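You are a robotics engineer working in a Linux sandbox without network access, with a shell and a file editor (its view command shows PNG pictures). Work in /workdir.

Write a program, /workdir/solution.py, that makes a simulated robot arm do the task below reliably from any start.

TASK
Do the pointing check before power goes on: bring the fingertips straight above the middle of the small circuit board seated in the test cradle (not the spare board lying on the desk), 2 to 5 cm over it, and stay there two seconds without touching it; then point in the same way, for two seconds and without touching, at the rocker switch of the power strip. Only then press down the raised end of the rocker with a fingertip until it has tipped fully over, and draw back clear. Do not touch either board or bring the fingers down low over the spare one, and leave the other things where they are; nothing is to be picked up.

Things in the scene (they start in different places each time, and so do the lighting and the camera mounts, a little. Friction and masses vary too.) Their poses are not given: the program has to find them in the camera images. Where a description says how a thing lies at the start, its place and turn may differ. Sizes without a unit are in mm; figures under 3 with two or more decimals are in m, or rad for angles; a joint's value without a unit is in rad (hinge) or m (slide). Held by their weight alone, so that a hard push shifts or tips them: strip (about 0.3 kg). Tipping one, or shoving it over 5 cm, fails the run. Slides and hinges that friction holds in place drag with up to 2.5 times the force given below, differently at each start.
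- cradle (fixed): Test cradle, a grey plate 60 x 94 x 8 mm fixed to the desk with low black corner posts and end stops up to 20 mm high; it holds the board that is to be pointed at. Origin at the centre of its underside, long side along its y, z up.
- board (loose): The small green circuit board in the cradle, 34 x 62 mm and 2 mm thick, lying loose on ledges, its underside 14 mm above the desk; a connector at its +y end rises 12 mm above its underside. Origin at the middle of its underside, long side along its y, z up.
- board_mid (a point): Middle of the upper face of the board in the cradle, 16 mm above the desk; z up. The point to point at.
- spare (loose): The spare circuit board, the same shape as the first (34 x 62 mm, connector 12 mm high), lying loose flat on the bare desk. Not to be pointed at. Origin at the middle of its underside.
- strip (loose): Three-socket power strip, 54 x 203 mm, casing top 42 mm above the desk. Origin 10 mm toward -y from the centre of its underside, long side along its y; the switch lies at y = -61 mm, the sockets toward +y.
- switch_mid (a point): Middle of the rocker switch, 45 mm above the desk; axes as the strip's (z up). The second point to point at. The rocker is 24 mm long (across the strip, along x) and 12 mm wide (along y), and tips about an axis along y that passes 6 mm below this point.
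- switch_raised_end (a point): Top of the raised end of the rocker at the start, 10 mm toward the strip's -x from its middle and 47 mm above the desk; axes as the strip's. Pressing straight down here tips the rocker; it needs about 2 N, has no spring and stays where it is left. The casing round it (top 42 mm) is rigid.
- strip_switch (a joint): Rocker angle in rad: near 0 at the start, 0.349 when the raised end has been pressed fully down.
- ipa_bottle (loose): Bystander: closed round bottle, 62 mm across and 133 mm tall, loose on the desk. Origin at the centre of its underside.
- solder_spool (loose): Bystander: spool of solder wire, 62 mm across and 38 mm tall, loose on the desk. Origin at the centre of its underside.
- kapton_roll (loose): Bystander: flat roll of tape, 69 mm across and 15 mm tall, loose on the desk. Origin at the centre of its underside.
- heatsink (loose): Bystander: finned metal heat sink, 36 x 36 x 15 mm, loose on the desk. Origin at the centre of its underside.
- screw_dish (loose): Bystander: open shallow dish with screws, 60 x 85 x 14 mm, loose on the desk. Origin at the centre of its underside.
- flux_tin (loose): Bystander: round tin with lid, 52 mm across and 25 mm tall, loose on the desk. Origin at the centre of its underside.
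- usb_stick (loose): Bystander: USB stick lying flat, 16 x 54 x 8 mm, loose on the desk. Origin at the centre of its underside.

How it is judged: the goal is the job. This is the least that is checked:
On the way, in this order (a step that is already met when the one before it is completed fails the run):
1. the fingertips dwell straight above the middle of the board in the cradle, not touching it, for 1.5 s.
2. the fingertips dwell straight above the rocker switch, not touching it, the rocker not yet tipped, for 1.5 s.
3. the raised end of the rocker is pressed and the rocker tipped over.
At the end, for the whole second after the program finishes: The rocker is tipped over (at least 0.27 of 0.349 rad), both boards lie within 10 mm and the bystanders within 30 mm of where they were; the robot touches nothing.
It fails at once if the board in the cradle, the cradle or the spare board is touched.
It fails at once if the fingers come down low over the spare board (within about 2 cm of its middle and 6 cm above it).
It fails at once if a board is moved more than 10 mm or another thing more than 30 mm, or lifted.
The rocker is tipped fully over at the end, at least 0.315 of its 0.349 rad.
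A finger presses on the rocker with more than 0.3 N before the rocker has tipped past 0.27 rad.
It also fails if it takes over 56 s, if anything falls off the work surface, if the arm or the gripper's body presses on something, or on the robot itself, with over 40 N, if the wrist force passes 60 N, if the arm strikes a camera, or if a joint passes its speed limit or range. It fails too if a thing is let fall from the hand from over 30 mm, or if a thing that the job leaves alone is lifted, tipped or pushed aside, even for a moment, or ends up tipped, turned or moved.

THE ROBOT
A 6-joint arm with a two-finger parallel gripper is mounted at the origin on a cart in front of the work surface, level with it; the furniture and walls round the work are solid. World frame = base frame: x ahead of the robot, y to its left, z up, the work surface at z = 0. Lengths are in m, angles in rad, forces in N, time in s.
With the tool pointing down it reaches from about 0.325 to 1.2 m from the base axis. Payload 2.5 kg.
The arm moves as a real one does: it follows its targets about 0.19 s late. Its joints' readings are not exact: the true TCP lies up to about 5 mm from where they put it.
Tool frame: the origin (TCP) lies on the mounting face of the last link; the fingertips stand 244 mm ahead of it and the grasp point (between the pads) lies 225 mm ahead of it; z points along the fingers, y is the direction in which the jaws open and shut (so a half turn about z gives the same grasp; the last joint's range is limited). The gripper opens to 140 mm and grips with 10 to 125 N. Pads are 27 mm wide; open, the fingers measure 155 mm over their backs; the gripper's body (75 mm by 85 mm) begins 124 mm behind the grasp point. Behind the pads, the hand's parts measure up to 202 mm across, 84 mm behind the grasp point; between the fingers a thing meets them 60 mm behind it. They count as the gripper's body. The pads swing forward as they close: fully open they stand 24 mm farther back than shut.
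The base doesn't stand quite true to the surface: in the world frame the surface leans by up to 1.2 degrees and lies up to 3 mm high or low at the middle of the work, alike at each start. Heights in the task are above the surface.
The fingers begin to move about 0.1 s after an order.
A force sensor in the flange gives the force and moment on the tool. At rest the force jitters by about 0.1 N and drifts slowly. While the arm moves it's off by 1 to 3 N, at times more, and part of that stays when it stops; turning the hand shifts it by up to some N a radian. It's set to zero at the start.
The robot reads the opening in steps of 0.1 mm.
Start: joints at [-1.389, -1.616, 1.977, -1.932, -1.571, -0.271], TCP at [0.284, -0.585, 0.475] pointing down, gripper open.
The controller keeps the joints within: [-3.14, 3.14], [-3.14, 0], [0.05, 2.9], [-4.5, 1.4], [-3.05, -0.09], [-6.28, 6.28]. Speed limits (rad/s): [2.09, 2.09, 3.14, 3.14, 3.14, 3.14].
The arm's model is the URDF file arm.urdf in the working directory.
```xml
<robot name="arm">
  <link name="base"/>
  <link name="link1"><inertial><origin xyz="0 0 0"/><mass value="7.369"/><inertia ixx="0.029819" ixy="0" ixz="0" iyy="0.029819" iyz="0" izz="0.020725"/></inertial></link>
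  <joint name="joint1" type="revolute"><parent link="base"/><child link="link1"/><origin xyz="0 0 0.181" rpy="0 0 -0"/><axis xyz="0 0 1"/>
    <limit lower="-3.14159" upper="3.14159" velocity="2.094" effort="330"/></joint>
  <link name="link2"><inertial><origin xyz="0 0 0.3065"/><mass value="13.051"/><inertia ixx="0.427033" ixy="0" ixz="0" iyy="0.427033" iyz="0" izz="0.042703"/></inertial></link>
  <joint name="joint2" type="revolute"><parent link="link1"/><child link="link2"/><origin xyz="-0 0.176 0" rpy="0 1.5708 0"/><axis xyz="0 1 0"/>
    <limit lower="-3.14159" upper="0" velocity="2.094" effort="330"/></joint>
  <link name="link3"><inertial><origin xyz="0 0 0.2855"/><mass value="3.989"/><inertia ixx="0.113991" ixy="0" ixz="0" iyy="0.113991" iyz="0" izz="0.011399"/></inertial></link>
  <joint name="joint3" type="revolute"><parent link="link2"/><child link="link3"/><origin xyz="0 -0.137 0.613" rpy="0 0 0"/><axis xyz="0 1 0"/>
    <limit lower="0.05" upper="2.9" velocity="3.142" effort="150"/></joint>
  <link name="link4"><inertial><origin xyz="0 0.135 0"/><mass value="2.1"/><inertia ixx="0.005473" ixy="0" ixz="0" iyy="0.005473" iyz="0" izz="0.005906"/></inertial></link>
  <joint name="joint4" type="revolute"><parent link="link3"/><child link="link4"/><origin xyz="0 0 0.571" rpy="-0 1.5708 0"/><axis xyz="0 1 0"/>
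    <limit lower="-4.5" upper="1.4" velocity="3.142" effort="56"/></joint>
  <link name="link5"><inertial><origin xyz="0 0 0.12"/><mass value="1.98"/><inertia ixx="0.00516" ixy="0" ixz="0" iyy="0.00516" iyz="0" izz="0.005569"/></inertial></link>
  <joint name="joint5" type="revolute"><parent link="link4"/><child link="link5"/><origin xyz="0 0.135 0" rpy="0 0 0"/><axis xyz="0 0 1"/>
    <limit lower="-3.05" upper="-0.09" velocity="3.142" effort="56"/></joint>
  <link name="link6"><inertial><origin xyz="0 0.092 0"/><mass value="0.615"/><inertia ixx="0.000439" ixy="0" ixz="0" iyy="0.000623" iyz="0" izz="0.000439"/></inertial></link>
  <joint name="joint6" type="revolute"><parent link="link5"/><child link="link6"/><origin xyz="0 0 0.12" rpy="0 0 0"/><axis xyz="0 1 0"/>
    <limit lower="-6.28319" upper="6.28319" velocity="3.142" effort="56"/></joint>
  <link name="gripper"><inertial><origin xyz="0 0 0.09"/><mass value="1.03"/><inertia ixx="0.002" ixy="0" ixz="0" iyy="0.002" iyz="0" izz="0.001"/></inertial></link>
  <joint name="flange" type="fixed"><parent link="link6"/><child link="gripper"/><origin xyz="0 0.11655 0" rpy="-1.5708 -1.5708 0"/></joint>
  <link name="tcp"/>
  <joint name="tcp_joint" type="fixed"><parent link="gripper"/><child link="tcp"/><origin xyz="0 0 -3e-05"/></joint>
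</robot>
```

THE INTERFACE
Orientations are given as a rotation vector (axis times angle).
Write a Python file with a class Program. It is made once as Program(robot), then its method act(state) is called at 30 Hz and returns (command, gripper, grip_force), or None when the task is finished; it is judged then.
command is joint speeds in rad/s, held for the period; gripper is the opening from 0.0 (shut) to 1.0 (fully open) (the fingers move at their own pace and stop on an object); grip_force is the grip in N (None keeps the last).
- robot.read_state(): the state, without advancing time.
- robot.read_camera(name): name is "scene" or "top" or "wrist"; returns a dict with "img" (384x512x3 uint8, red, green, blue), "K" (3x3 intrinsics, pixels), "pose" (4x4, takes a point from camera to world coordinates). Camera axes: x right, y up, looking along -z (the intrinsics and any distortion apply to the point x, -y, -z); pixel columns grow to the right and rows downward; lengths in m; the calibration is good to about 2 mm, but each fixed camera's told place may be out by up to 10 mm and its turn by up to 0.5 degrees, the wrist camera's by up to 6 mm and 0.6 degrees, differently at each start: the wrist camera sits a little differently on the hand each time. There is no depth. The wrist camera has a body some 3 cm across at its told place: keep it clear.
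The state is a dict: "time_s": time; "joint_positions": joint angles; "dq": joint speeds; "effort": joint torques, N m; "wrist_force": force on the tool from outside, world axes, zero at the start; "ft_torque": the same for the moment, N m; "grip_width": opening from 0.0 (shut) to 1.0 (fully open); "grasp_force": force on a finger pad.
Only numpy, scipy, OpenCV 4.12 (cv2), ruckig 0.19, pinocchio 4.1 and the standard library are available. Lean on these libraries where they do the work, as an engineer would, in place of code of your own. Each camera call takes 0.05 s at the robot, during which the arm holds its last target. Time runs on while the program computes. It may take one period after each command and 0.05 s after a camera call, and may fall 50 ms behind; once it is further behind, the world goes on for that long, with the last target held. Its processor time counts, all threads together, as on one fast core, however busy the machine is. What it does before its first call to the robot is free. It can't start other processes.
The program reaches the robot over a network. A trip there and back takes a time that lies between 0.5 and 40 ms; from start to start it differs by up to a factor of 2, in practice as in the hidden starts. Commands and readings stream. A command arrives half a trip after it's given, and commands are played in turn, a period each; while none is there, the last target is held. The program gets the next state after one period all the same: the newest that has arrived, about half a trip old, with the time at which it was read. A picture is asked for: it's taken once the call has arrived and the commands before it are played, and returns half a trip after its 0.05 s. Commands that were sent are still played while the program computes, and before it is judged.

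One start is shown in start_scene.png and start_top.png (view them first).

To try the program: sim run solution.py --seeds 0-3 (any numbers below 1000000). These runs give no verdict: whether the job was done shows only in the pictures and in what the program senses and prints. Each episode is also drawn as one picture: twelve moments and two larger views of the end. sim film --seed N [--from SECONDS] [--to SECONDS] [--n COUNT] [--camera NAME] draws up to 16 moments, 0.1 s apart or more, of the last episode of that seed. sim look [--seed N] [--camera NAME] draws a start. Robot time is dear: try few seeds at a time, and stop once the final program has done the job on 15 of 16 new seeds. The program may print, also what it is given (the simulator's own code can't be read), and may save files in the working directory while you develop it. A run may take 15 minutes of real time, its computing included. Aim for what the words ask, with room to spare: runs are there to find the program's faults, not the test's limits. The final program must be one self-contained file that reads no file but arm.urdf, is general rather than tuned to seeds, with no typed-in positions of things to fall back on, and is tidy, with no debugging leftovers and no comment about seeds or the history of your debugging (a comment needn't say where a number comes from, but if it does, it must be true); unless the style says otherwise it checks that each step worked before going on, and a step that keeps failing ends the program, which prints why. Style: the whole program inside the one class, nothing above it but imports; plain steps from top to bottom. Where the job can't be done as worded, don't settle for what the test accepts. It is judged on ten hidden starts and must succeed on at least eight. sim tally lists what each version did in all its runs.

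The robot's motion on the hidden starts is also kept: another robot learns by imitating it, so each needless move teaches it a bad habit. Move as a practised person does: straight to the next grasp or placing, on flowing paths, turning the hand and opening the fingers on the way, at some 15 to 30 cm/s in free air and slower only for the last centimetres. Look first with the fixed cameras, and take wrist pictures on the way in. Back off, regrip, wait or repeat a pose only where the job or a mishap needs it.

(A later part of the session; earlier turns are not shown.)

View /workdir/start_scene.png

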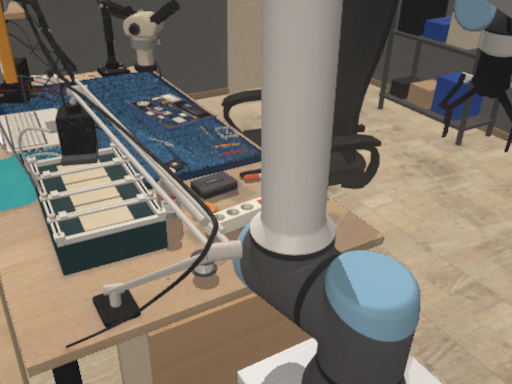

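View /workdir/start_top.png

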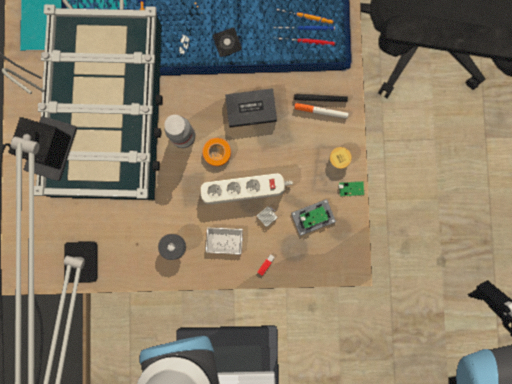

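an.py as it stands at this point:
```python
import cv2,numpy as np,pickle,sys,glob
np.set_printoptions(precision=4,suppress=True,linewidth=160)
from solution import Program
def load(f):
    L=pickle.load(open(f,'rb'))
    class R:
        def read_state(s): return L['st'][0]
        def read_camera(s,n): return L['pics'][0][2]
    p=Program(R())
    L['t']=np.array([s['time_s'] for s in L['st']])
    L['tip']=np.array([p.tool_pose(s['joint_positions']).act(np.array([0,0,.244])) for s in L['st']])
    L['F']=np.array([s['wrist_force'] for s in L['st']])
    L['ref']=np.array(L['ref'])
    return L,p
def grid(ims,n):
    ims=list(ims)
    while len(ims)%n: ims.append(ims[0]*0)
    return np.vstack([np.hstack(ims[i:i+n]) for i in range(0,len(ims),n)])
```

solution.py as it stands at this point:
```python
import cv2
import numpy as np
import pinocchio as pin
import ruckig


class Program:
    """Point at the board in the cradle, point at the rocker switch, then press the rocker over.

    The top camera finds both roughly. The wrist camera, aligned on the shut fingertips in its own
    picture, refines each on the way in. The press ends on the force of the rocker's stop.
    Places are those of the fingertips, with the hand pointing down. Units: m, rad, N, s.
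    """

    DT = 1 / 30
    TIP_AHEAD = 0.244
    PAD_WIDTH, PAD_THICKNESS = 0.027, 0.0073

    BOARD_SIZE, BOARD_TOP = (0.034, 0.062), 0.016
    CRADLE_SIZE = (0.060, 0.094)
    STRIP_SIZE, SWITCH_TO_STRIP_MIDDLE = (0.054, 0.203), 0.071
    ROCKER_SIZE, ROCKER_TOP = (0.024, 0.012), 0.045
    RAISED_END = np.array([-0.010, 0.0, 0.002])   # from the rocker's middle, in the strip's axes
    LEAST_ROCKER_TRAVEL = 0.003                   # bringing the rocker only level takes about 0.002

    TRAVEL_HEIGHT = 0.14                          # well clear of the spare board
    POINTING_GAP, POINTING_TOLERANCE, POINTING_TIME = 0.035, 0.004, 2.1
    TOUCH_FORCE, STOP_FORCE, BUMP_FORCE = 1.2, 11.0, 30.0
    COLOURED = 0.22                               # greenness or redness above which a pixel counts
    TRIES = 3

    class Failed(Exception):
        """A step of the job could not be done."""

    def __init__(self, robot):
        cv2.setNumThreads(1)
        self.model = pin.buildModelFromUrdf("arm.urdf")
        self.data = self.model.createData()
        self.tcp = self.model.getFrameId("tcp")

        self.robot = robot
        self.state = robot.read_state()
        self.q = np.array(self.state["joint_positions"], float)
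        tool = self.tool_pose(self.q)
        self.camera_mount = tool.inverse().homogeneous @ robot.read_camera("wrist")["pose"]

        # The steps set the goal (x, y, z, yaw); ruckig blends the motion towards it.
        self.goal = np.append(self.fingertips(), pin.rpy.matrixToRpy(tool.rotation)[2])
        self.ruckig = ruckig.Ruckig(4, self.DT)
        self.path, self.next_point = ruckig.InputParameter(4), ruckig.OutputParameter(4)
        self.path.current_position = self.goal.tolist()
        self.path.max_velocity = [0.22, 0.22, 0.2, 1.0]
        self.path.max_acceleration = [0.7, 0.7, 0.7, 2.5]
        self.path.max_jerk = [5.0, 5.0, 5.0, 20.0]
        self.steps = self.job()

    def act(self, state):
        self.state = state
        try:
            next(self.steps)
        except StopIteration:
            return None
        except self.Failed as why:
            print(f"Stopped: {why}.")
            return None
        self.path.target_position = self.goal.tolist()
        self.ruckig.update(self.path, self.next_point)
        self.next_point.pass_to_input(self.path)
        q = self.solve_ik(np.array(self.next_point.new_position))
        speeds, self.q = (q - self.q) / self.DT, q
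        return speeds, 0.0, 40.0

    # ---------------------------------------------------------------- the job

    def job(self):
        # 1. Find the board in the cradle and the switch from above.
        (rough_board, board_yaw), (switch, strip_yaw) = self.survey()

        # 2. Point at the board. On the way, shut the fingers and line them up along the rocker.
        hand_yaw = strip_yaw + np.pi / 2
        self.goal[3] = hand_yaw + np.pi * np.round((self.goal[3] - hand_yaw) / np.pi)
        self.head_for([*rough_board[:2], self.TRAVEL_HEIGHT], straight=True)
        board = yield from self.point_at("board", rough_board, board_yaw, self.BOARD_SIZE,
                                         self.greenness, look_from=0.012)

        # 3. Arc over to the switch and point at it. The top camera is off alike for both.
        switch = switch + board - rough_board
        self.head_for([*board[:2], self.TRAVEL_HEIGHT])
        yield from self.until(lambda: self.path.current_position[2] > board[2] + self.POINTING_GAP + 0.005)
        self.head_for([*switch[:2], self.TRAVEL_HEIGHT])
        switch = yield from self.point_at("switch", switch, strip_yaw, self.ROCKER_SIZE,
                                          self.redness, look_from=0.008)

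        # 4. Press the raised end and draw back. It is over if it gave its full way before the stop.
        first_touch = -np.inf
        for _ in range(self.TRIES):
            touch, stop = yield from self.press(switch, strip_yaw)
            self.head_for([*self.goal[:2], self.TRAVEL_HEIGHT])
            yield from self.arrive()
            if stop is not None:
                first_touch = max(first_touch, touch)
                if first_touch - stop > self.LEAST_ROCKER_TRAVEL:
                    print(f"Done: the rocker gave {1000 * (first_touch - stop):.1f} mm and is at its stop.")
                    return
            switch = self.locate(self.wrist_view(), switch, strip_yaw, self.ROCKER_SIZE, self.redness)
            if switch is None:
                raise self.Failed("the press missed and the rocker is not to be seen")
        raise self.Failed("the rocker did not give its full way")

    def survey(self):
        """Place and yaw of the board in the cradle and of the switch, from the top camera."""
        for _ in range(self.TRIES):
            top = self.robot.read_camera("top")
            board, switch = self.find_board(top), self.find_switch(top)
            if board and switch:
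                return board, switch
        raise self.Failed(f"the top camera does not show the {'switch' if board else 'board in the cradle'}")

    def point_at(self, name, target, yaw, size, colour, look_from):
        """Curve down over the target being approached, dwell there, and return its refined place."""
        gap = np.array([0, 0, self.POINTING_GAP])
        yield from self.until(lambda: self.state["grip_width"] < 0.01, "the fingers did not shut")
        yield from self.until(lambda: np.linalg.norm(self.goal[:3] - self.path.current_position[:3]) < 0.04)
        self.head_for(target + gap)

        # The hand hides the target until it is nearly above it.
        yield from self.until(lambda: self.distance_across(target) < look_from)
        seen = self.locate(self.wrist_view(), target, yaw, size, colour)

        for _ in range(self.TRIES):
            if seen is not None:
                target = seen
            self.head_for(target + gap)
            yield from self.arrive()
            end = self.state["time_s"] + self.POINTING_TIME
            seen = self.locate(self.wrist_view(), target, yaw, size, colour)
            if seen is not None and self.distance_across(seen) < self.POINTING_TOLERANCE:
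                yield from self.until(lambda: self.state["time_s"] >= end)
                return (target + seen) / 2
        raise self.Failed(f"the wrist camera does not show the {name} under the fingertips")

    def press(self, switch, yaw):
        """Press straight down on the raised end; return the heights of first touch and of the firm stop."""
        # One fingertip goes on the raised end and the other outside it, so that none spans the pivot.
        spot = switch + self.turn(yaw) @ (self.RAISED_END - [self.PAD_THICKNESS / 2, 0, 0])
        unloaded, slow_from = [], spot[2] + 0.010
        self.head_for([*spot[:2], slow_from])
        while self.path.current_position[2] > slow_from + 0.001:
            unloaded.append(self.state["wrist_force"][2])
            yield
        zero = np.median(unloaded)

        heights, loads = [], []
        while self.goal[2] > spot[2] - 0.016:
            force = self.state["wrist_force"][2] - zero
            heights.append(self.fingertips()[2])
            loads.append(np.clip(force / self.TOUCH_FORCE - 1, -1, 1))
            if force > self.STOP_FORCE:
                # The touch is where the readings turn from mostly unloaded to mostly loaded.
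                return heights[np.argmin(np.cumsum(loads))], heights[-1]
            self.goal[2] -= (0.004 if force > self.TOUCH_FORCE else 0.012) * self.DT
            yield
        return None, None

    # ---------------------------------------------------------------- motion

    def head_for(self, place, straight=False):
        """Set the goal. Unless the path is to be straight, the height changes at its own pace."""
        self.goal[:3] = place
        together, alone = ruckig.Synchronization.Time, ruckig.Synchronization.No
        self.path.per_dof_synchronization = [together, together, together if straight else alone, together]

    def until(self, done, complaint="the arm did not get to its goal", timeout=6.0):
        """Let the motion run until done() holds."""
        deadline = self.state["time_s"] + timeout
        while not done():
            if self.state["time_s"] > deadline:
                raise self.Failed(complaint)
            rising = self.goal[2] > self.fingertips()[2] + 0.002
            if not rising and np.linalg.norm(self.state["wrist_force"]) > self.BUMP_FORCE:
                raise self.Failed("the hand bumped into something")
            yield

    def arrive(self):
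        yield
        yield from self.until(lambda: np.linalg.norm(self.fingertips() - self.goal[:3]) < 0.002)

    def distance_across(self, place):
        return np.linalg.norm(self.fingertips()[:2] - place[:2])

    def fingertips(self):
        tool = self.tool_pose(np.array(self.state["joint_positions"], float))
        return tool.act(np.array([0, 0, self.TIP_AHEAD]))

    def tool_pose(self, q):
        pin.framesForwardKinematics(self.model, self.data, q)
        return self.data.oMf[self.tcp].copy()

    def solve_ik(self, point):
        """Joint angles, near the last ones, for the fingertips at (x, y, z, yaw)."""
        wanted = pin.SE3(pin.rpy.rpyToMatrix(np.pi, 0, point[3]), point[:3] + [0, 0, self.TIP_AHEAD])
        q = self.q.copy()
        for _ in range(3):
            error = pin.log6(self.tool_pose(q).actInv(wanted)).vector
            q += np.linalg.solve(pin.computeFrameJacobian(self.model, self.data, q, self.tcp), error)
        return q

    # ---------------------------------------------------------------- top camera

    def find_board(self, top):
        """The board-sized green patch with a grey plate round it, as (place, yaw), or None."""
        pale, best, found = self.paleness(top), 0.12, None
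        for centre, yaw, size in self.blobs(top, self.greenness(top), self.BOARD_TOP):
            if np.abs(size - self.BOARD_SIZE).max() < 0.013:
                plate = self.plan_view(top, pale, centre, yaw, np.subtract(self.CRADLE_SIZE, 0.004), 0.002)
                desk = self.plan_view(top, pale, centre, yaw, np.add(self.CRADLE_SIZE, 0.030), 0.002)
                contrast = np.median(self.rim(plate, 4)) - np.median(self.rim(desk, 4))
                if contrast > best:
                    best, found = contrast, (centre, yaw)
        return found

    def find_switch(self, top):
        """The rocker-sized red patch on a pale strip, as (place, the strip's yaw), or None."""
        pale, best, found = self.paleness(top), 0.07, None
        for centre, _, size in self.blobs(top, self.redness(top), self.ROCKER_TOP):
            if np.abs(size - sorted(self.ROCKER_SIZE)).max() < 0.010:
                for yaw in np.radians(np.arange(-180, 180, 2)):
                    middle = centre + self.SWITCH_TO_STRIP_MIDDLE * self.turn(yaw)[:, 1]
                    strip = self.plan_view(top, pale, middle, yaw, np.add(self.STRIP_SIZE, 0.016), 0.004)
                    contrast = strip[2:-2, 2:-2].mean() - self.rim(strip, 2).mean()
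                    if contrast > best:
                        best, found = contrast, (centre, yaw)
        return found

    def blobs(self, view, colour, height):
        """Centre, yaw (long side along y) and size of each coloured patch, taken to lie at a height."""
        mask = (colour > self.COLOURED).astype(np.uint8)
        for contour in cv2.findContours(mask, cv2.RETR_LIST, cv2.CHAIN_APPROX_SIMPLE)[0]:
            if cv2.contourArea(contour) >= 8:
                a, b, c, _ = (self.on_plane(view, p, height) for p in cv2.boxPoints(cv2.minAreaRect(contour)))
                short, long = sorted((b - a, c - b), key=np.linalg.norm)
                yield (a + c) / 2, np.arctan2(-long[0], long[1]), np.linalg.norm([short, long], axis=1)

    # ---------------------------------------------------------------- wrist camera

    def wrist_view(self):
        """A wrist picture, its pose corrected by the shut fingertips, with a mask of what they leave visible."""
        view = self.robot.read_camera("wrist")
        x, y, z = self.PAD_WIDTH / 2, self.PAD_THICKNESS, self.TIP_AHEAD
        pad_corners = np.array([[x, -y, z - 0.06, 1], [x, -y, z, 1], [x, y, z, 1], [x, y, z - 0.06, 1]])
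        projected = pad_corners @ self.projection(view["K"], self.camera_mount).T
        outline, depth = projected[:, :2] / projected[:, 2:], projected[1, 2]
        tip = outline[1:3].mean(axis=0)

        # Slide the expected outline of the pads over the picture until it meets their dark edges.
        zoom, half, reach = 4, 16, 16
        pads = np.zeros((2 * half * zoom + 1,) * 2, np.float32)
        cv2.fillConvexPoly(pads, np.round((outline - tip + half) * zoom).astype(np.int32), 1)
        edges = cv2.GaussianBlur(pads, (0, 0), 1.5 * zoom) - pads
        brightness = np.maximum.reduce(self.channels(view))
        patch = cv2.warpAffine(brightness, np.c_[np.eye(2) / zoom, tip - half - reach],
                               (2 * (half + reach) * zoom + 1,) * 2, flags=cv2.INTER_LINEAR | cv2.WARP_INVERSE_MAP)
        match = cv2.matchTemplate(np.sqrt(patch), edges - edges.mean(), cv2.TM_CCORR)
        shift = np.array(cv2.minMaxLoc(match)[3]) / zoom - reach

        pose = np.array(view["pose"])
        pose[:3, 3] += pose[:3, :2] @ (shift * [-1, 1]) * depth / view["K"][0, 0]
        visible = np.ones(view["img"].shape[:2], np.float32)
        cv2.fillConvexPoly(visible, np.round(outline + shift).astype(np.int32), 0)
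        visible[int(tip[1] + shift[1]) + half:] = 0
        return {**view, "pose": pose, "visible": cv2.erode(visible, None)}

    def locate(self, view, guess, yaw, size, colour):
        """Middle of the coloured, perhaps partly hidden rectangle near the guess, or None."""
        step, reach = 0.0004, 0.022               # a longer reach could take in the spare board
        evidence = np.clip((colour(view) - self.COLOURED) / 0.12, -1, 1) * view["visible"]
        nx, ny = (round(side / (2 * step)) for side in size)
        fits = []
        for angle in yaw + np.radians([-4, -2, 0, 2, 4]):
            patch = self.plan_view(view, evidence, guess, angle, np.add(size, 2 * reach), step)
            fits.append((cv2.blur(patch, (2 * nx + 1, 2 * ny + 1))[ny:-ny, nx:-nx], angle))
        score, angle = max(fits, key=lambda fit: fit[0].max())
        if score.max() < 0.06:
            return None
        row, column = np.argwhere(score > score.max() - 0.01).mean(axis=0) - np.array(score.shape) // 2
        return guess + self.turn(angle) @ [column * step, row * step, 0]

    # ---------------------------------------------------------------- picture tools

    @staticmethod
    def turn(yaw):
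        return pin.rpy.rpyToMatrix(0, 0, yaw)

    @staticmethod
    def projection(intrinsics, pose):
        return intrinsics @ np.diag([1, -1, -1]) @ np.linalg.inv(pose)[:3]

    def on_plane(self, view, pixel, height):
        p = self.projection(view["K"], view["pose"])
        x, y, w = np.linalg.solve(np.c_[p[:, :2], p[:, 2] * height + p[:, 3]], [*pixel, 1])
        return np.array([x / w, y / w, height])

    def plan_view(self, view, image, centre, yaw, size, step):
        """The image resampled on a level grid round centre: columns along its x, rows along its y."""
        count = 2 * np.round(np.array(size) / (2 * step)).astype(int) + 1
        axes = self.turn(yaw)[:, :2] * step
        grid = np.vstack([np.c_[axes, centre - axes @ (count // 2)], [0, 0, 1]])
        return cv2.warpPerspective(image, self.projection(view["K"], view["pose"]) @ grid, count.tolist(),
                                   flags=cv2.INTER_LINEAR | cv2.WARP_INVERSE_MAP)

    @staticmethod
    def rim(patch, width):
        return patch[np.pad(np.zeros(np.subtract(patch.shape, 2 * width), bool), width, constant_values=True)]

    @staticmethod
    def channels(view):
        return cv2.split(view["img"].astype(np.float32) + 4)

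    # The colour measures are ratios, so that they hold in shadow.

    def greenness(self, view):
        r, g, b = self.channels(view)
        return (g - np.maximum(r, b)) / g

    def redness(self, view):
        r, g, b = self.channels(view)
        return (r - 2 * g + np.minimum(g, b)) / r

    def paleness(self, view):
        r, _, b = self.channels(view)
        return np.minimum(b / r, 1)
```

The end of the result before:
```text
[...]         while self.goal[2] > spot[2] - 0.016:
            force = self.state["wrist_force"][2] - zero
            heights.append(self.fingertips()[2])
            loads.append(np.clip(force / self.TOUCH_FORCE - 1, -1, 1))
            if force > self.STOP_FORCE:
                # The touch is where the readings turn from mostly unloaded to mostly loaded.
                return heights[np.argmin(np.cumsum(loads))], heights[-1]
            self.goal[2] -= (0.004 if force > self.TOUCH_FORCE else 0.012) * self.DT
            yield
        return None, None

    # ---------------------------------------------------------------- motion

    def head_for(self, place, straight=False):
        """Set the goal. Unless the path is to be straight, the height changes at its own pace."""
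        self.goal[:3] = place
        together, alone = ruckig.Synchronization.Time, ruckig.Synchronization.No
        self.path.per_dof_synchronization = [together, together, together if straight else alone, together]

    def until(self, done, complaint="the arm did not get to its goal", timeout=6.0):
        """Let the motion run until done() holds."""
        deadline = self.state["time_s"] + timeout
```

```bash
cd /workdir; python rep.py 1; python - <<'E'
from an import *
L,p=load('d/run_208891177.pkl')
ims=[cv2.resize(v['img'][150:250,180:280,::-1],None,fx=6,fy=6,interpolation=cv2.INTER_CUBIC) for n,i,v in L['pics'][2:5]]
cv2.imwrite('m.png',grid(ims,3))
for n,i,v in L['pics'][2:]:
    p.robot.read_camera=lambda _:v
    print((np.linalg.inv(v['pose'])@p.wrist_view()['pose'])[:2,3]*1000)
E
```

View /workdir/m.png

```text
208891177.pkl T 14.8 touch z 49.7 stop z 49.3 travel 0.4 drag nan peak 23.0 cpu 0.028 xy [ 0.56 -0.31] tipspread [9.3 2.7] cal [0.5 3.8] dwell [2.48, 4.25]
[9.6732 1.0748]
[0.5374 3.7618]
[0.5374 3.7618]
[0.3583 3.7618]
[0.5374 3.7618]
[0.3583 3.7618]
numpy/_core/fromnumeric.py:3860: RuntimeWarning: Mean of empty slice.
  return _methods._mean(a, axis=axis, dtype=dtype,
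numpy/_core/_methods.py:144: RuntimeWarning: invalid value encountered in scalar divide
  ret = ret.dtype.type(ret / rcount)
```

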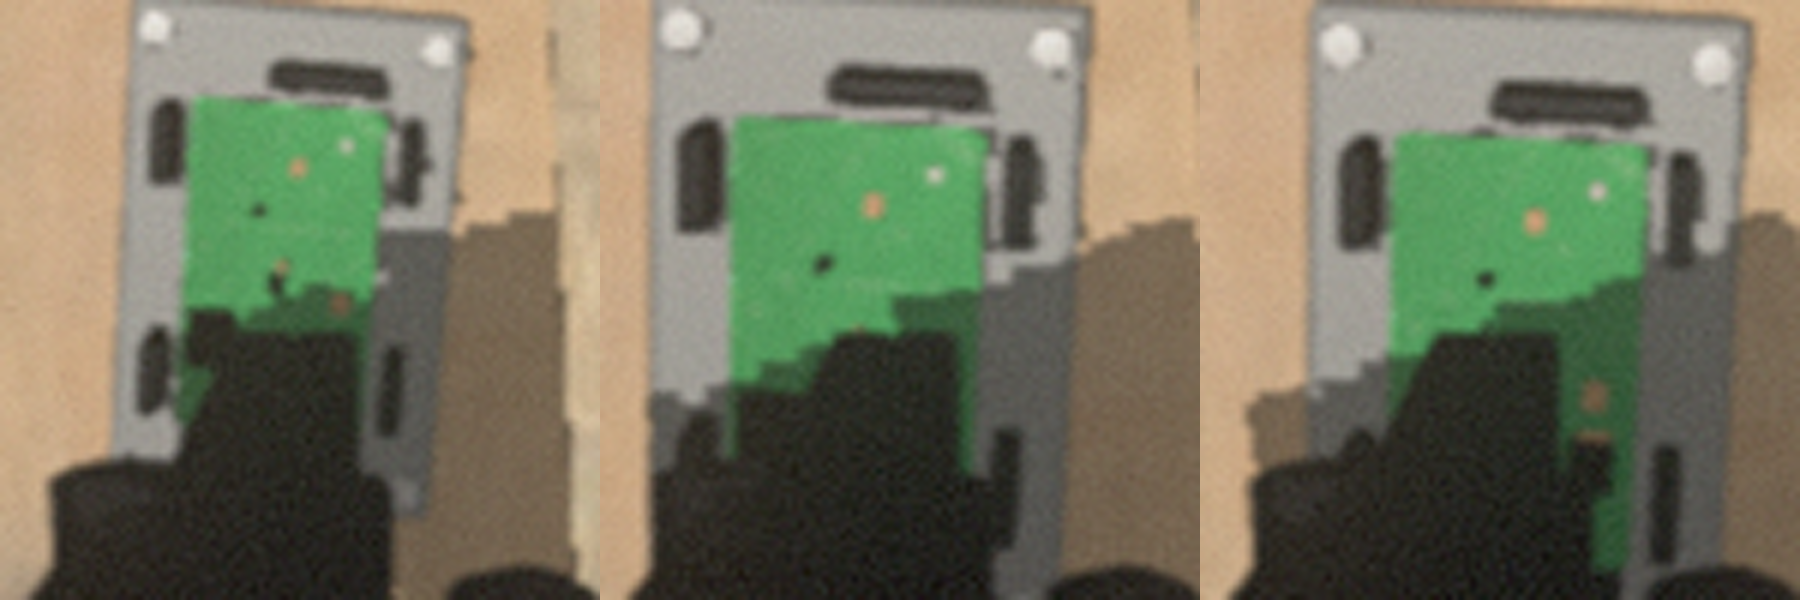

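```bash
cd /workdir; cat > ttip.py <<'E'
from an import *
def match(p,view,mode,acc):
    x,y,z=.0135,.0073,.244
    pr=np.array([[x,-y,z-.06,1],[x,-y,z,1],[x,y,z,1],[x,y,z-.06,1]])@p.projection(view['K'],p.camera_mount).T
    outline=pr[:,:2]/pr[:,2:]; tip=outline[1:3].mean(0)
    zoom,half,reach=4,16,16
    pads=np.zeros((2*half*zoom+1,)*2,np.float32)
    cv2.fillConvexPoly(pads,np.round((outline-tip+half)*zoom).astype(np.int32),1)
    edges=cv2.GaussianBlur(pads,(0,0),1.5*zoom)-pads
    b=np.maximum.reduce(p.channels(view))
    patch=cv2.warpAffine(b,np.c_[np.eye(2)/zoom,tip-half-reach],(2*(half+reach)*zoom+1,)*2,flags=cv2.INTER_LINEAR|cv2.WARP_INVERSE_MAP)
    dark=np.percentile(patch,10)
    f={'sqrt':np.sqrt(patch),'clip40':np.minimum(patch-dark,40),'clip25':np.minimum(patch-dark,25),'clip60':np.minimum(patch-dark,60)}[mode.split('_')[0]]
    m=cv2.matchTemplate(f.astype(np.float32),edges-edges.mean(),cv2.TM_CCORR)
    if mode.endswith('acc'): acc.append(m); m=sum(acc)
    _,best,_,loc=cv2.minMaxLoc(m); m2=m.copy(); cv2.circle(m2,loc,5*zoom,-1e9,-1)
    return np.array(loc)/zoom-reach, m2.max()/best
for mode in ('sqrt','clip60','clip40','clip25','clip40_acc'):
    print(mode); R=[]
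    for f in sorted(glob.glob('d/run*')):
        L,p=load(f); 
        if 'loc' not in L: continue
        acc=[]; r=[match(p,L['pics'][n[0]][2],mode,acc) for n in L['loc']]
        sh=np.array([a for a,_ in r]); print('  ',np.median(sh,0),np.ptp(sh,axis=0),np.round([b for _,b in r],2))
E
python ttip.py
```

```text
sqrt
   [-0.75  5.25] [13.    3.75] [0.87 0.64 0.69 0.64 0.73 0.6 ]
   [3.25 7.  ] [0.5  0.75] [0.63 0.54 0.45 0.6  0.44]
   [0.75 2.5 ] [0.25 0.5 ] [0.59 0.43 0.4  0.55 0.42]
   [-5.    5.75] [0.5 0.5] [0.55 0.48 0.38 0.63 0.4 ]
   [3.5  7.25] [0.   0.25] [0.55 0.49 0.5  0.53 0.47]
   [ 1.375 -3.5  ] [0.25 0.  ] [0.51 0.46 0.45 0.44]
   [5.625 4.875] [0.25 0.25] [0.47 0.49 0.47 0.54]
   [1.    6.375] [0.25 0.25] [0.42 0.49 0.44 0.57]
clip60
   [-0.5  5.5] [0.5  0.75] [0.79 0.52 0.49 0.41 0.41 0.42]
   [3.5 7. ] [0.75 1.25] [0.6  0.53 0.51 0.6  0.51]
   [0.75 2.75] [0.   0.75] [0.61 0.43 0.41 0.39 0.41]
   [-4.75  6.  ] [0.5  0.75] [0.51 0.41 0.48 0.46 0.49]
   [3.75 7.75] [0.5  0.75] [0.58 0.52 0.56 0.57 0.53]
   [ 1.5 -3. ] [0.25 0.25] [0.44 0.39 0.53 0.47]
   [5.75  5.375] [0.5 1. ] [0.48 0.45 0.54 0.57]
   [1.125 6.75 ] [0.75 0.  ] [0.41 0.44 0.49 0.41]
clip40
   [-0.5    5.875] [0.   0.75] [0.77 0.45 0.42 0.42 0.43 0.41]
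   [3.75 7.5 ] [0.5  1.25] [0.64 0.52 0.52 0.59 0.53]
   [0.75 3.  ] [0.25 0.75] [0.58 0.41 0.41 0.43 0.43]
   [-4.75  6.25] [0.5  0.75] [0.47 0.41 0.52 0.53 0.54]
   [4. 8.] [0.5 0.5] [0.65 0.56 0.58 0.58 0.56]
   [ 1.5  -2.75] [0.  0.5] [0.45 0.42 0.56 0.47]
   [5.875 5.75 ] [0.25 1.  ] [0.53 0.47 0.57 0.61]
   [1.25  6.875] [0.5  0.25] [0.43 0.4  0.53 0.44]
clip25
   [-0.5  6. ] [0.5 0.5] [0.72 0.44 0.4  0.49 0.49 0.49]
   [3.75 7.75] [0.5  1.25] [0.68 0.54 0.55 0.59 0.54]
   [1. 3.] [0.25 0.75] [0.54 0.4  0.45 0.46 0.43]
   [-4.5   6.75] [0.25 0.75] [0.49 0.47 0.58 0.62 0.61]
   [4. 8.] [0.25 0.5 ] [0.67 0.58 0.59 0.61 0.59]
   [ 1.5   -2.375] [0.  0.5] [0.47 0.45 0.57 0.48]
   [6.    5.875] [0.5  0.75] [0.59 0.5  0.64 0.65]
   [1.375 7.125] [0.25 0.25] [0.46 0.42 0.59 0.51]
clip40_acc
   [-0.5    5.625] [0.  0.5] [0.77 0.49 0.45 0.43 0.42 0.42]
   [3.5  7.75] [0.25 1.  ] [0.64 0.58 0.58 0.58 0.56]
   [0.75 2.75] [0.  0.5] [0.58 0.49 0.45 0.44 0.43]
   [-4.75  6.25] [0.25 0.25] [0.47 0.41 0.45 0.48 0.49]
   [3.75 8.  ] [0.25 0.5 ] [0.65 0.6  0.6  0.59 0.58]
   [ 1.5   -2.875] [0.   0.25] [0.45 0.43 0.47 0.47]
   [5.75 5.75] [0.25 0.25] [0.53 0.51 0.54 0.55]
   [1.25  6.875] [0.25 0.25] [0.43 0.42 0.43 0.43]
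```

```bash
cd /workdir; python - <<'E'
s=open('solution.py').read()
def rep(a,b):
    global s
    assert s.count(a)==1,a
    s=s.replace(a,b)
rep('''        match = cv2.matchTemplate(np.sqrt(patch), edges - edges.mean(), cv2.TM_CCORR)
        shift = np.array(cv2.minMaxLoc(match)[3]) / zoom - reach
''','''        patch = np.minimum(patch - float(np.percentile(patch, 10)), 40)   # lit or shaded, background counts alike
        self.pad_match += cv2.matchTemplate(patch, edges - edges.mean(), cv2.TM_CCORR)
        shift = np.array(cv2.minMaxLoc(self.pad_match)[3]) / zoom - reach
''')
rep('''["pose"]

        # The steps''','''["pose"]
        self.pad_match = 0.0                      # summed over the wrist pictures: the pads stay put in them

        # The steps''')
open('solution.py','w').write(s)
E
python - <<'E'
from an import *
L,p=load('d/run_208891177.pkl')
for n,g,yaw,size,r in L['loc']:
    p.robot.read_camera=lambda _:L['pics'][n][2]
    print(p.locate(p.wrist_view(),g,yaw,size,p.greenness if size[0]>.03 else p.redness))
E
sim run solution.py --seeds 200-207
```

```text
[ 0.3979 -0.306   0.016 ]
[ 0.3984 -0.3062  0.016 ]
[ 0.3983 -0.3061  0.016 ]
[ 0.5602 -0.3076  0.045 ]
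[ 0.5611 -0.3074  0.045 ]
[ 0.5617 -0.3083  0.045 ]
seed 200: ran (12.94 s)
  peaks (forces smoothed over 0.04 s; joint_speed as a share of its limit): {'wrist_N': 15.03, 'joint_speed': 0.28}
  printed:
    Done: the rocker gave 4.0 mm and is at its stop.
seed 201: ran (13.04 s)
  peaks (forces smoothed over 0.04 s; joint_speed as a share of its limit): {'wrist_N': 15.42, 'joint_speed': 0.22}
  printed:
    Done: the rocker gave 4.1 mm and is at its stop.
seed 202: ran (13.11 s)
  peaks (forces smoothed over 0.04 s; joint_speed as a share of its limit): {'wrist_N': 16.5, 'joint_speed': 0.22}
  printed:
    Done: the rocker gave 4.1 mm and is at its stop.
seed 203: ran (13.11 s)
  peaks (forces smoothed over 0.04 s; joint_speed as a share of its limit): {'wrist_N': 16.43, 'joint_speed': 0.22}
  printed:
    Done: the rocker gave 3.5 mm and is at its stop.
seed 204: ran (13.14 s)
  peaks (forces smoothed over 0.04 s; joint_speed as a share of its limit): {'wrist_N': 15.58, 'joint_speed': 0.24}
  printed:
    Done: the rocker gave 3.6 mm and is at its stop.
seed 205: ran (13.31 s)
  peaks (forces smoothed over 0.04 s; joint_speed as a share of its limit): {'wrist_N': 17.04, 'joint_speed': 0.24}
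  printed:
    Done: the rocker gave 4.1 mm and is at its stop.
seed 206: ran (13.34 s)
  peaks (forces smoothed over 0.04 s; joint_speed as a share of its limit): {'wrist_N': 16.13, 'joint_speed': 0.23}
  printed:
    Done: the rocker gave 4.1 mm and is at its stop.
seed 207: ran (13.01 s)
  peaks (forces smoothed over 0.04 s; joint_speed as a share of its limit): {'wrist_N': 17.47, 'joint_speed': 0.22}
  printed:
    Done: the rocker gave 4.1 mm and is at its stop.
seed 200 drawn, picture: /workdir/pics/film_20_200.png
seed 201 drawn, picture: /workdir/pics/film_20_201.png
seed 202 drawn, picture: /workdir/pics/film_20_202.png
seed 203 drawn, picture: /workdir/pics/film_20_203.png
seed 204 drawn, picture: /workdir/pics/film_20_204.png
seed 205 drawn, picture: /workdir/pics/film_20_205.png
seed 206 drawn, picture: /workdir/pics/film_20_206.png
seed 207 drawn, picture: /workdir/pics/film_20_207.png
8 run
```

```bash
cd /workdir; cat > ends.py <<'E'
import cv2,glob,sys,numpy as np
from an import grid
ims=[]
for s in range(int(sys.argv[1]),int(sys.argv[2])+1):
    im=cv2.imread(glob.glob(f'pics/film_*_{s}.png')[0]); w=im[675:,:600]
    z=cv2.resize(w[190:250,235:315],None,fx=3,fy=3,interpolation=cv2.INTER_CUBIC)
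    w=w.copy(); w[270:450,180:420]=z; ims.append(cv2.resize(w,(480,360),interpolation=cv2.INTER_AREA))
cv2.imwrite('m.png',grid(ims,4))
E
python ends.py 200 207; sim film --seed 203 --from 1 --to 12.5 --n 16 --camera wrist
```

View /workdir/m.png

```text
picture: /workdir/pics/part_0_203.png
```

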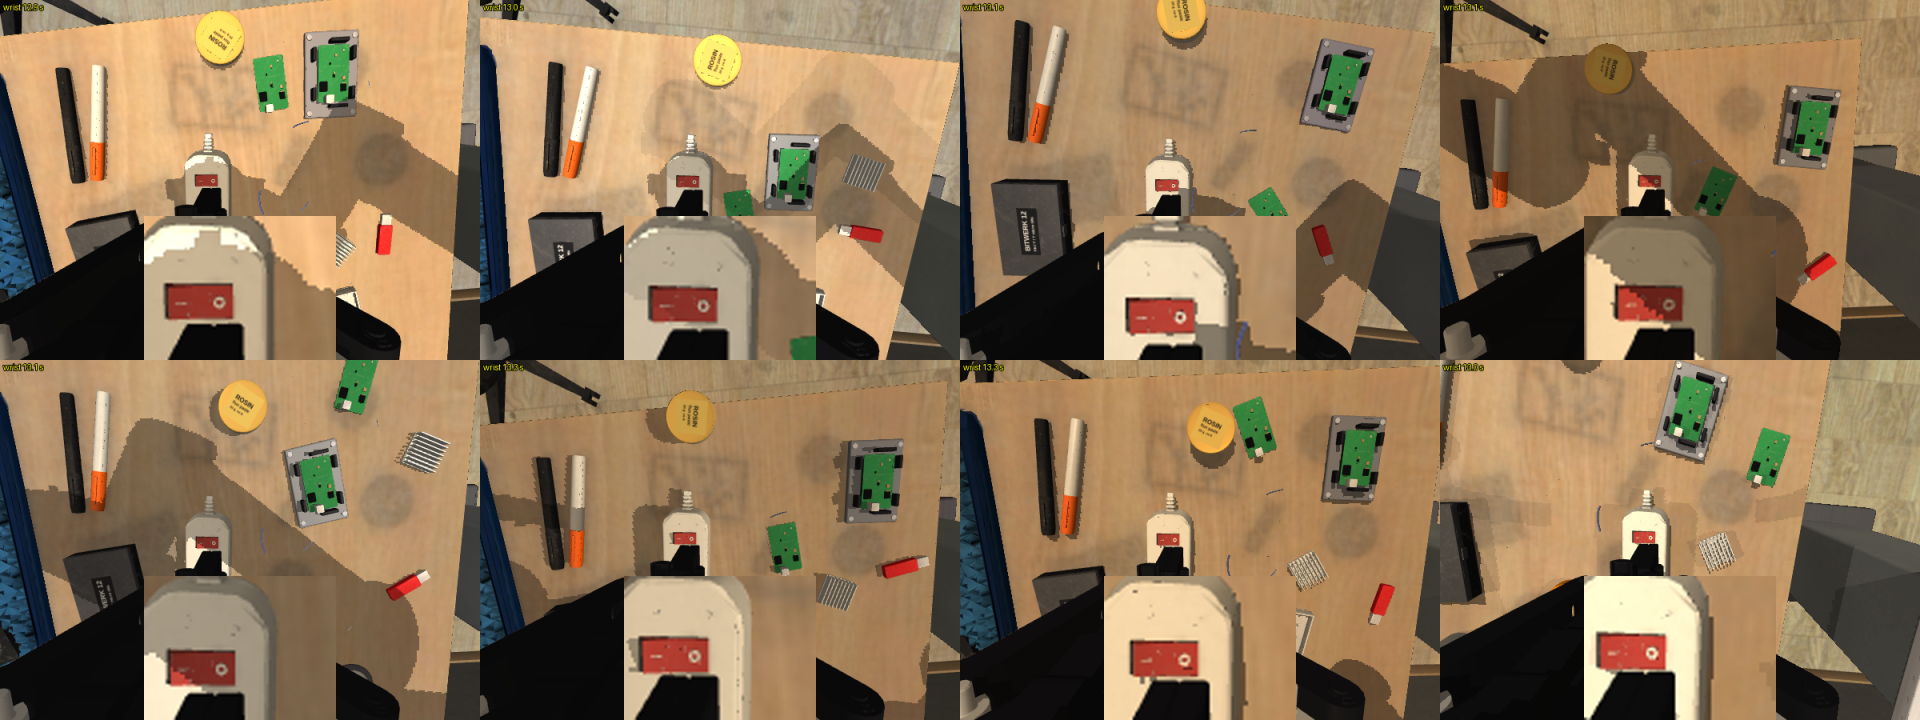

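View /workdir/pics/part_0_203.png

```bash
cd /workdir; sim run solution.py --seeds 208-215 | grep -v -e drawn -e printed; python ends.py 208 215; sim tally
python - <<'E'
import cv2,numpy as np,subprocess
from an import grid
ims=[]
for s in range(200,216):
    p=subprocess.run(f'sim film --seed {s} --from 4 --to 8 --n 2 --camera wrist',shell=True,capture_output=True,text=True).stdout.split()[-1]
    im=cv2.imread(p); ims.append(im)
print(im.shape)
cv2.imwrite('m2.png',cv2.resize(grid(ims,4),(2000,int(2000*im.shape[0]/im.shape[1])),interpolation=cv2.INTER_AREA))
E
```

View /workdir/m.png

View /workdir/m2.png

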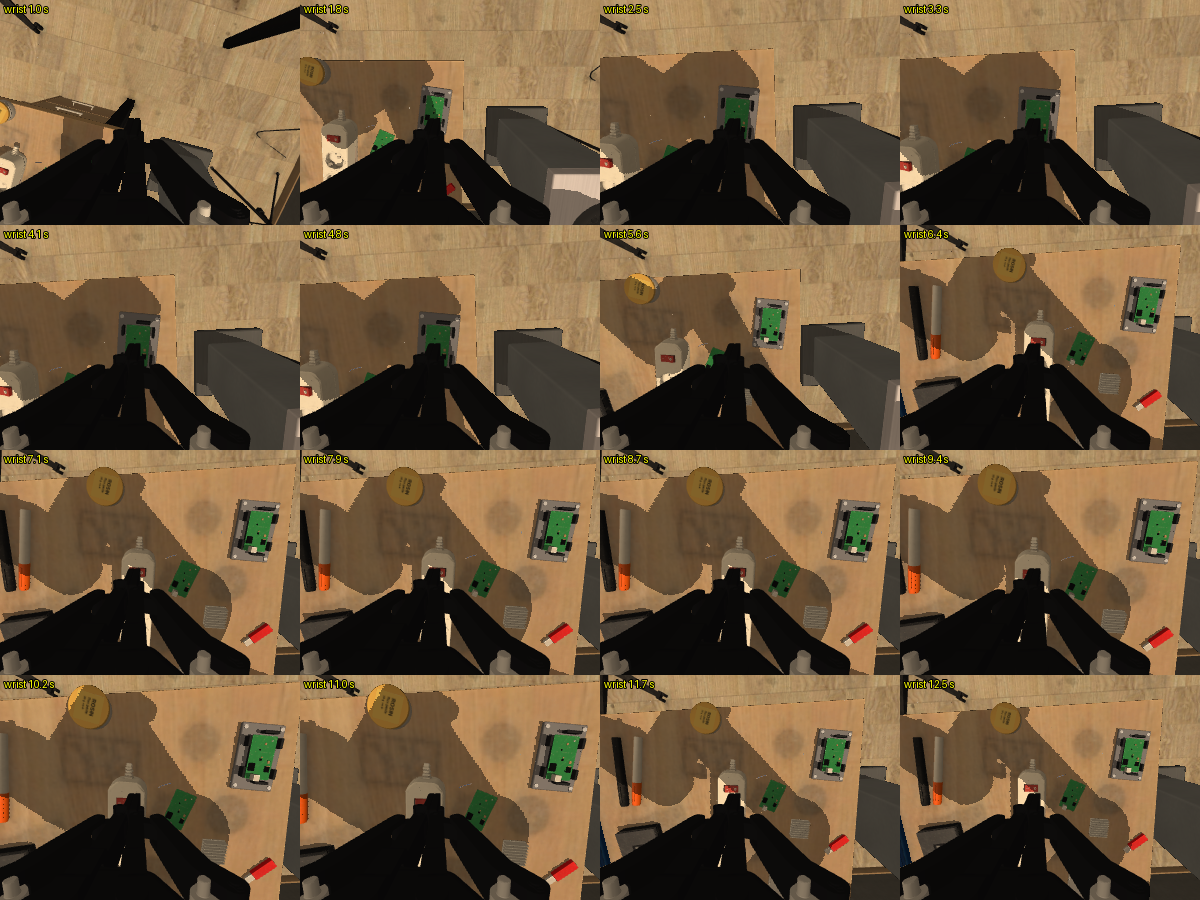

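```text
seed 208: ran (13.37 s)
  peaks (forces smoothed over 0.04 s; joint_speed as a share of its limit): {'wrist_N': 15.17, 'joint_speed': 0.24}
    Done: the rocker gave 3.9 mm and is at its stop.
seed 209: ran (13.11 s)
  peaks (forces smoothed over 0.04 s; joint_speed as a share of its limit): {'wrist_N': 16.53, 'joint_speed': 0.27}
    Done: the rocker gave 3.9 mm and is at its stop.
seed 210: ran (13.27 s)
  peaks (forces smoothed over 0.04 s; joint_speed as a share of its limit): {'wrist_N': 16.87, 'joint_speed': 0.24}
    Done: the rocker gave 4.0 mm and is at its stop.
seed 211: ran (12.81 s)
  peaks (forces smoothed over 0.04 s; joint_speed as a share of its limit): {'wrist_N': 15.65, 'joint_speed': 0.22}
    Done: the rocker gave 3.9 mm and is at its stop.
seed 212: ran (13.24 s)
  peaks (forces smoothed over 0.04 s; joint_speed as a share of its limit): {'wrist_N': 14.85, 'joint_speed': 0.23}
    Done: the rocker gave 4.0 mm and is at its stop.
seed 213: ran (12.94 s)
  peaks (forces smoothed over 0.04 s; joint_speed as a share of its limit): {'wrist_N': 16.51, 'joint_speed': 0.23}
    Done: the rocker gave 3.9 mm and is at its stop.
seed 214: ran (13.17 s)
  peaks (forces smoothed over 0.04 s; joint_speed as a share of its limit): {'wrist_N': 16.55, 'joint_speed': 0.2}
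    Done: the rocker gave 4.1 mm and is at its stop.
seed 215: ran (12.84 s)
  peaks (forces smoothed over 0.04 s; joint_speed as a share of its limit): {'wrist_N': 15.74, 'joint_speed': 0.23}
    Done: the rocker gave 3.9 mm and is at its stop.
8 run
version 1, p0.py: 1 runs, on seeds 0; peak wrist force 0 N, highest fall 0 mm, largest shift of a thing to be left alone 0 mm
version 2, dev.py: 1 runs, on seeds 20; peak wrist force 2 N, highest fall 0 mm, largest shift of a thing to be left alone 0 mm
version 3, dev.py: 1 runs, on seeds 20; peak wrist force 20 N, highest fall 0 mm, largest shift of a thing to be left alone 0 mm
version 4, dev.py: 4 runs, on seeds 0-3; peak wrist force 17 N, highest fall 0 mm, largest shift of a thing to be left alone 0 mm
version 5, dev.py: 4 runs, on seeds 100-103; peak wrist force 18 N, highest fall 0 mm, largest shift of a thing to be left alone 0 mm
version 6, dev.py: 1 runs, on seeds 104; peak wrist force 23 N, highest fall 0 mm, largest shift of a thing to be left alone 0 mm
version 7, solution.py as it stands: 16 runs, on seeds 200-215; peak wrist force 18 N, highest fall 0 mm, largest shift of a thing to be left alone 0 mm
(450, 1200, 3)
```

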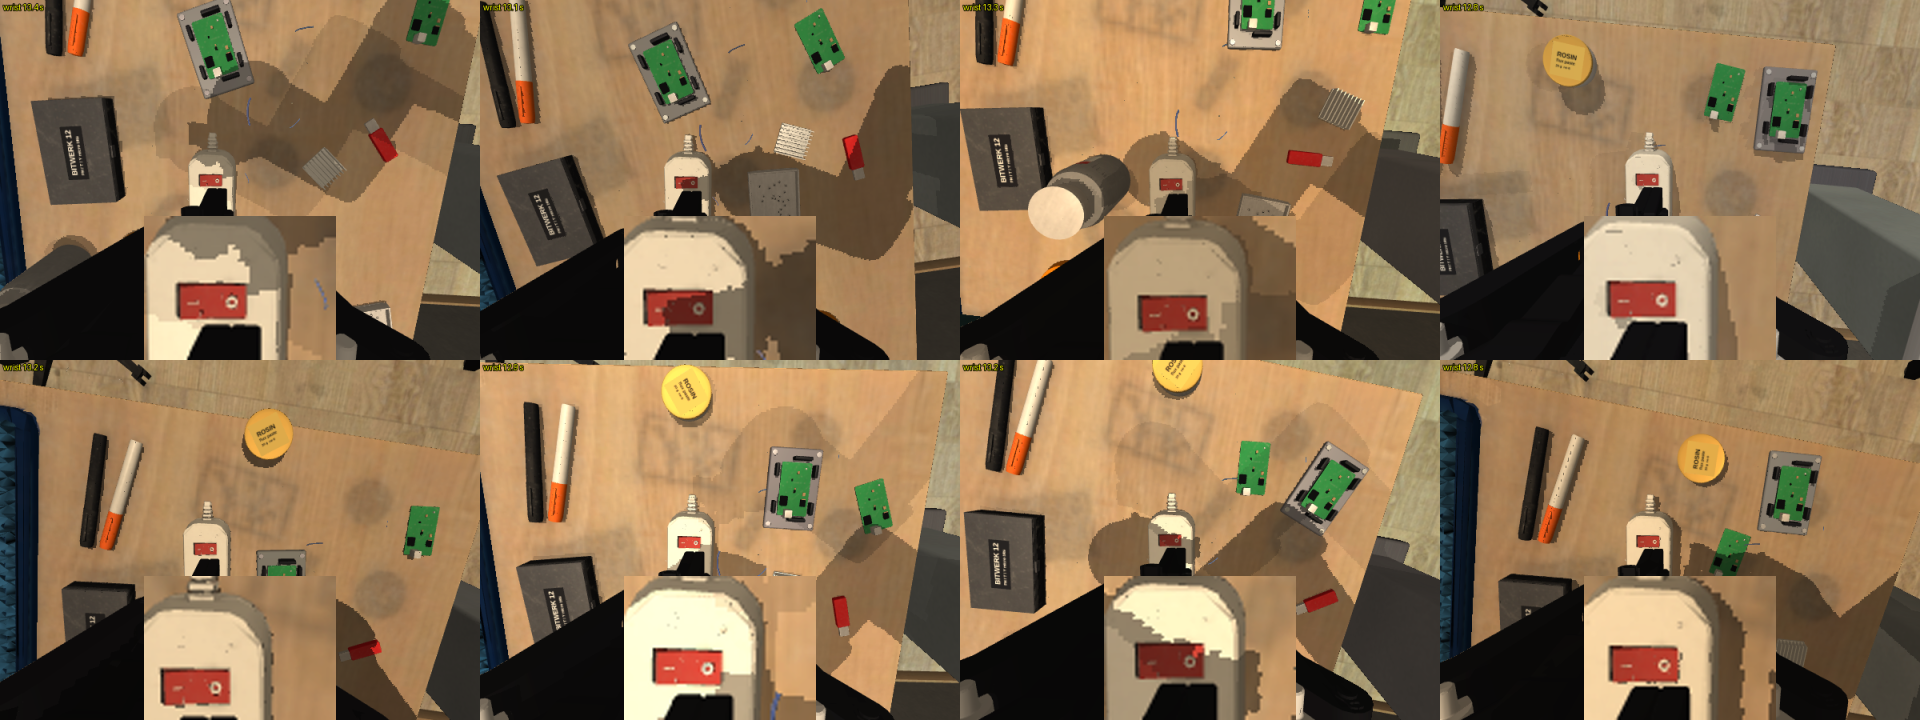

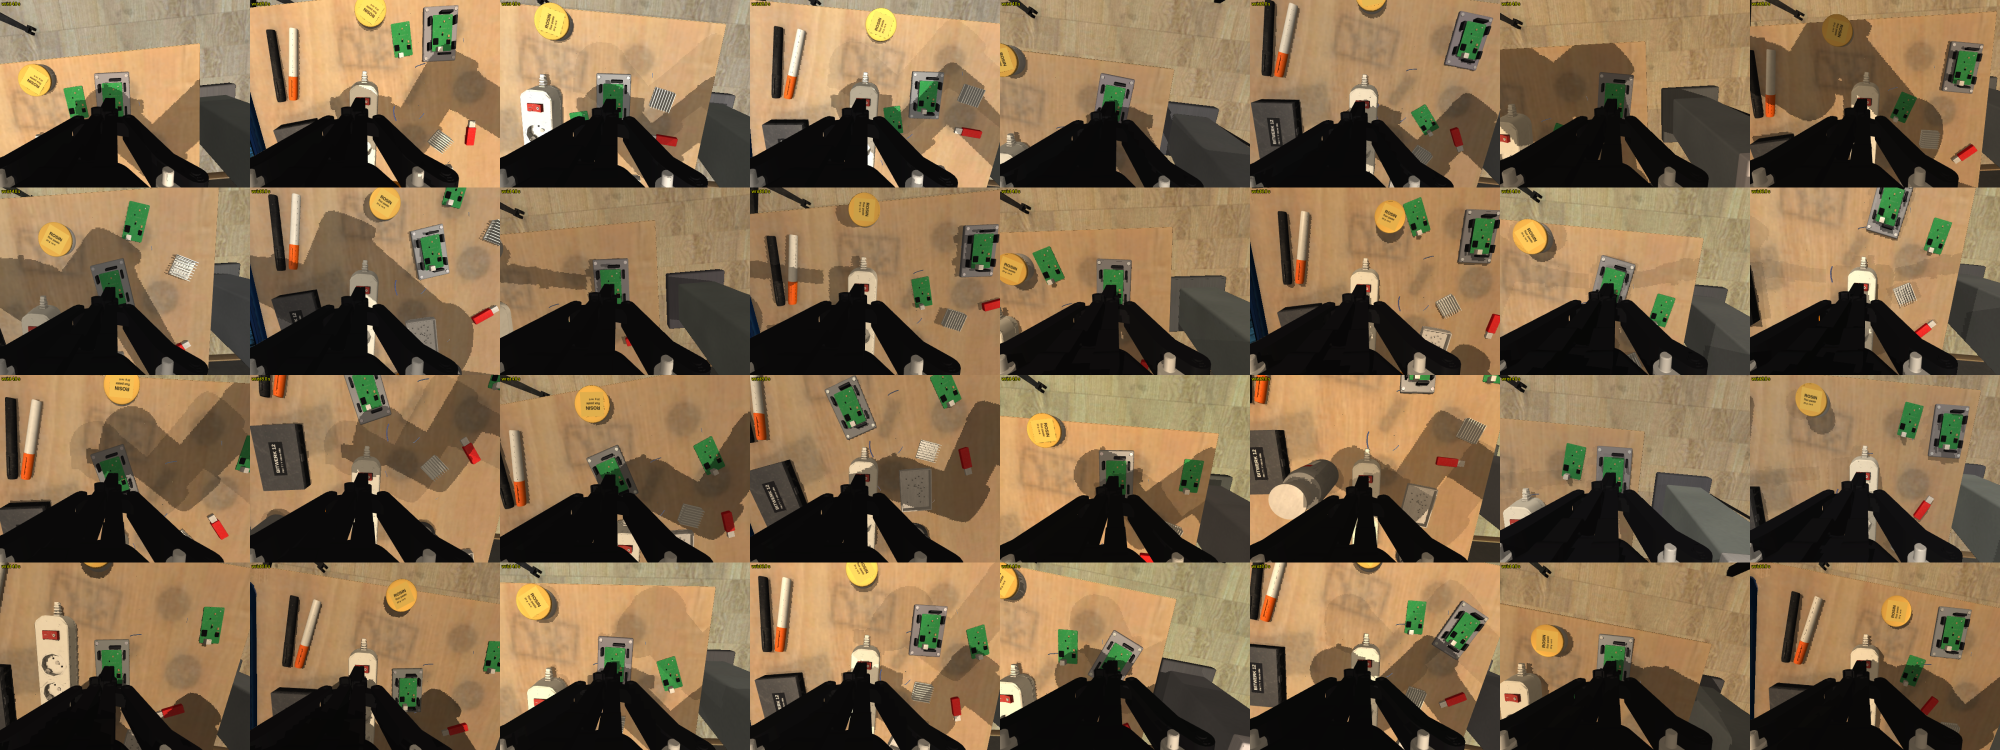

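```bash
cd /workdir; rm -rf d looks __pycache__ m.png m2.png p0.py dev.py wrap.py an.py rep.py plot.py ends.py t2.py ttop.py ttip.py; ls; sim tally | tail -1
```

```text
arm.urdf
pics
solution.py
start_scene.png
start_top.png
version 7, solution.py as it stands: 16 runs, on seeds 200-215; peak wrist force 18 N, highest fall 0 mm, largest shift of a thing to be left alone 0 mm
```

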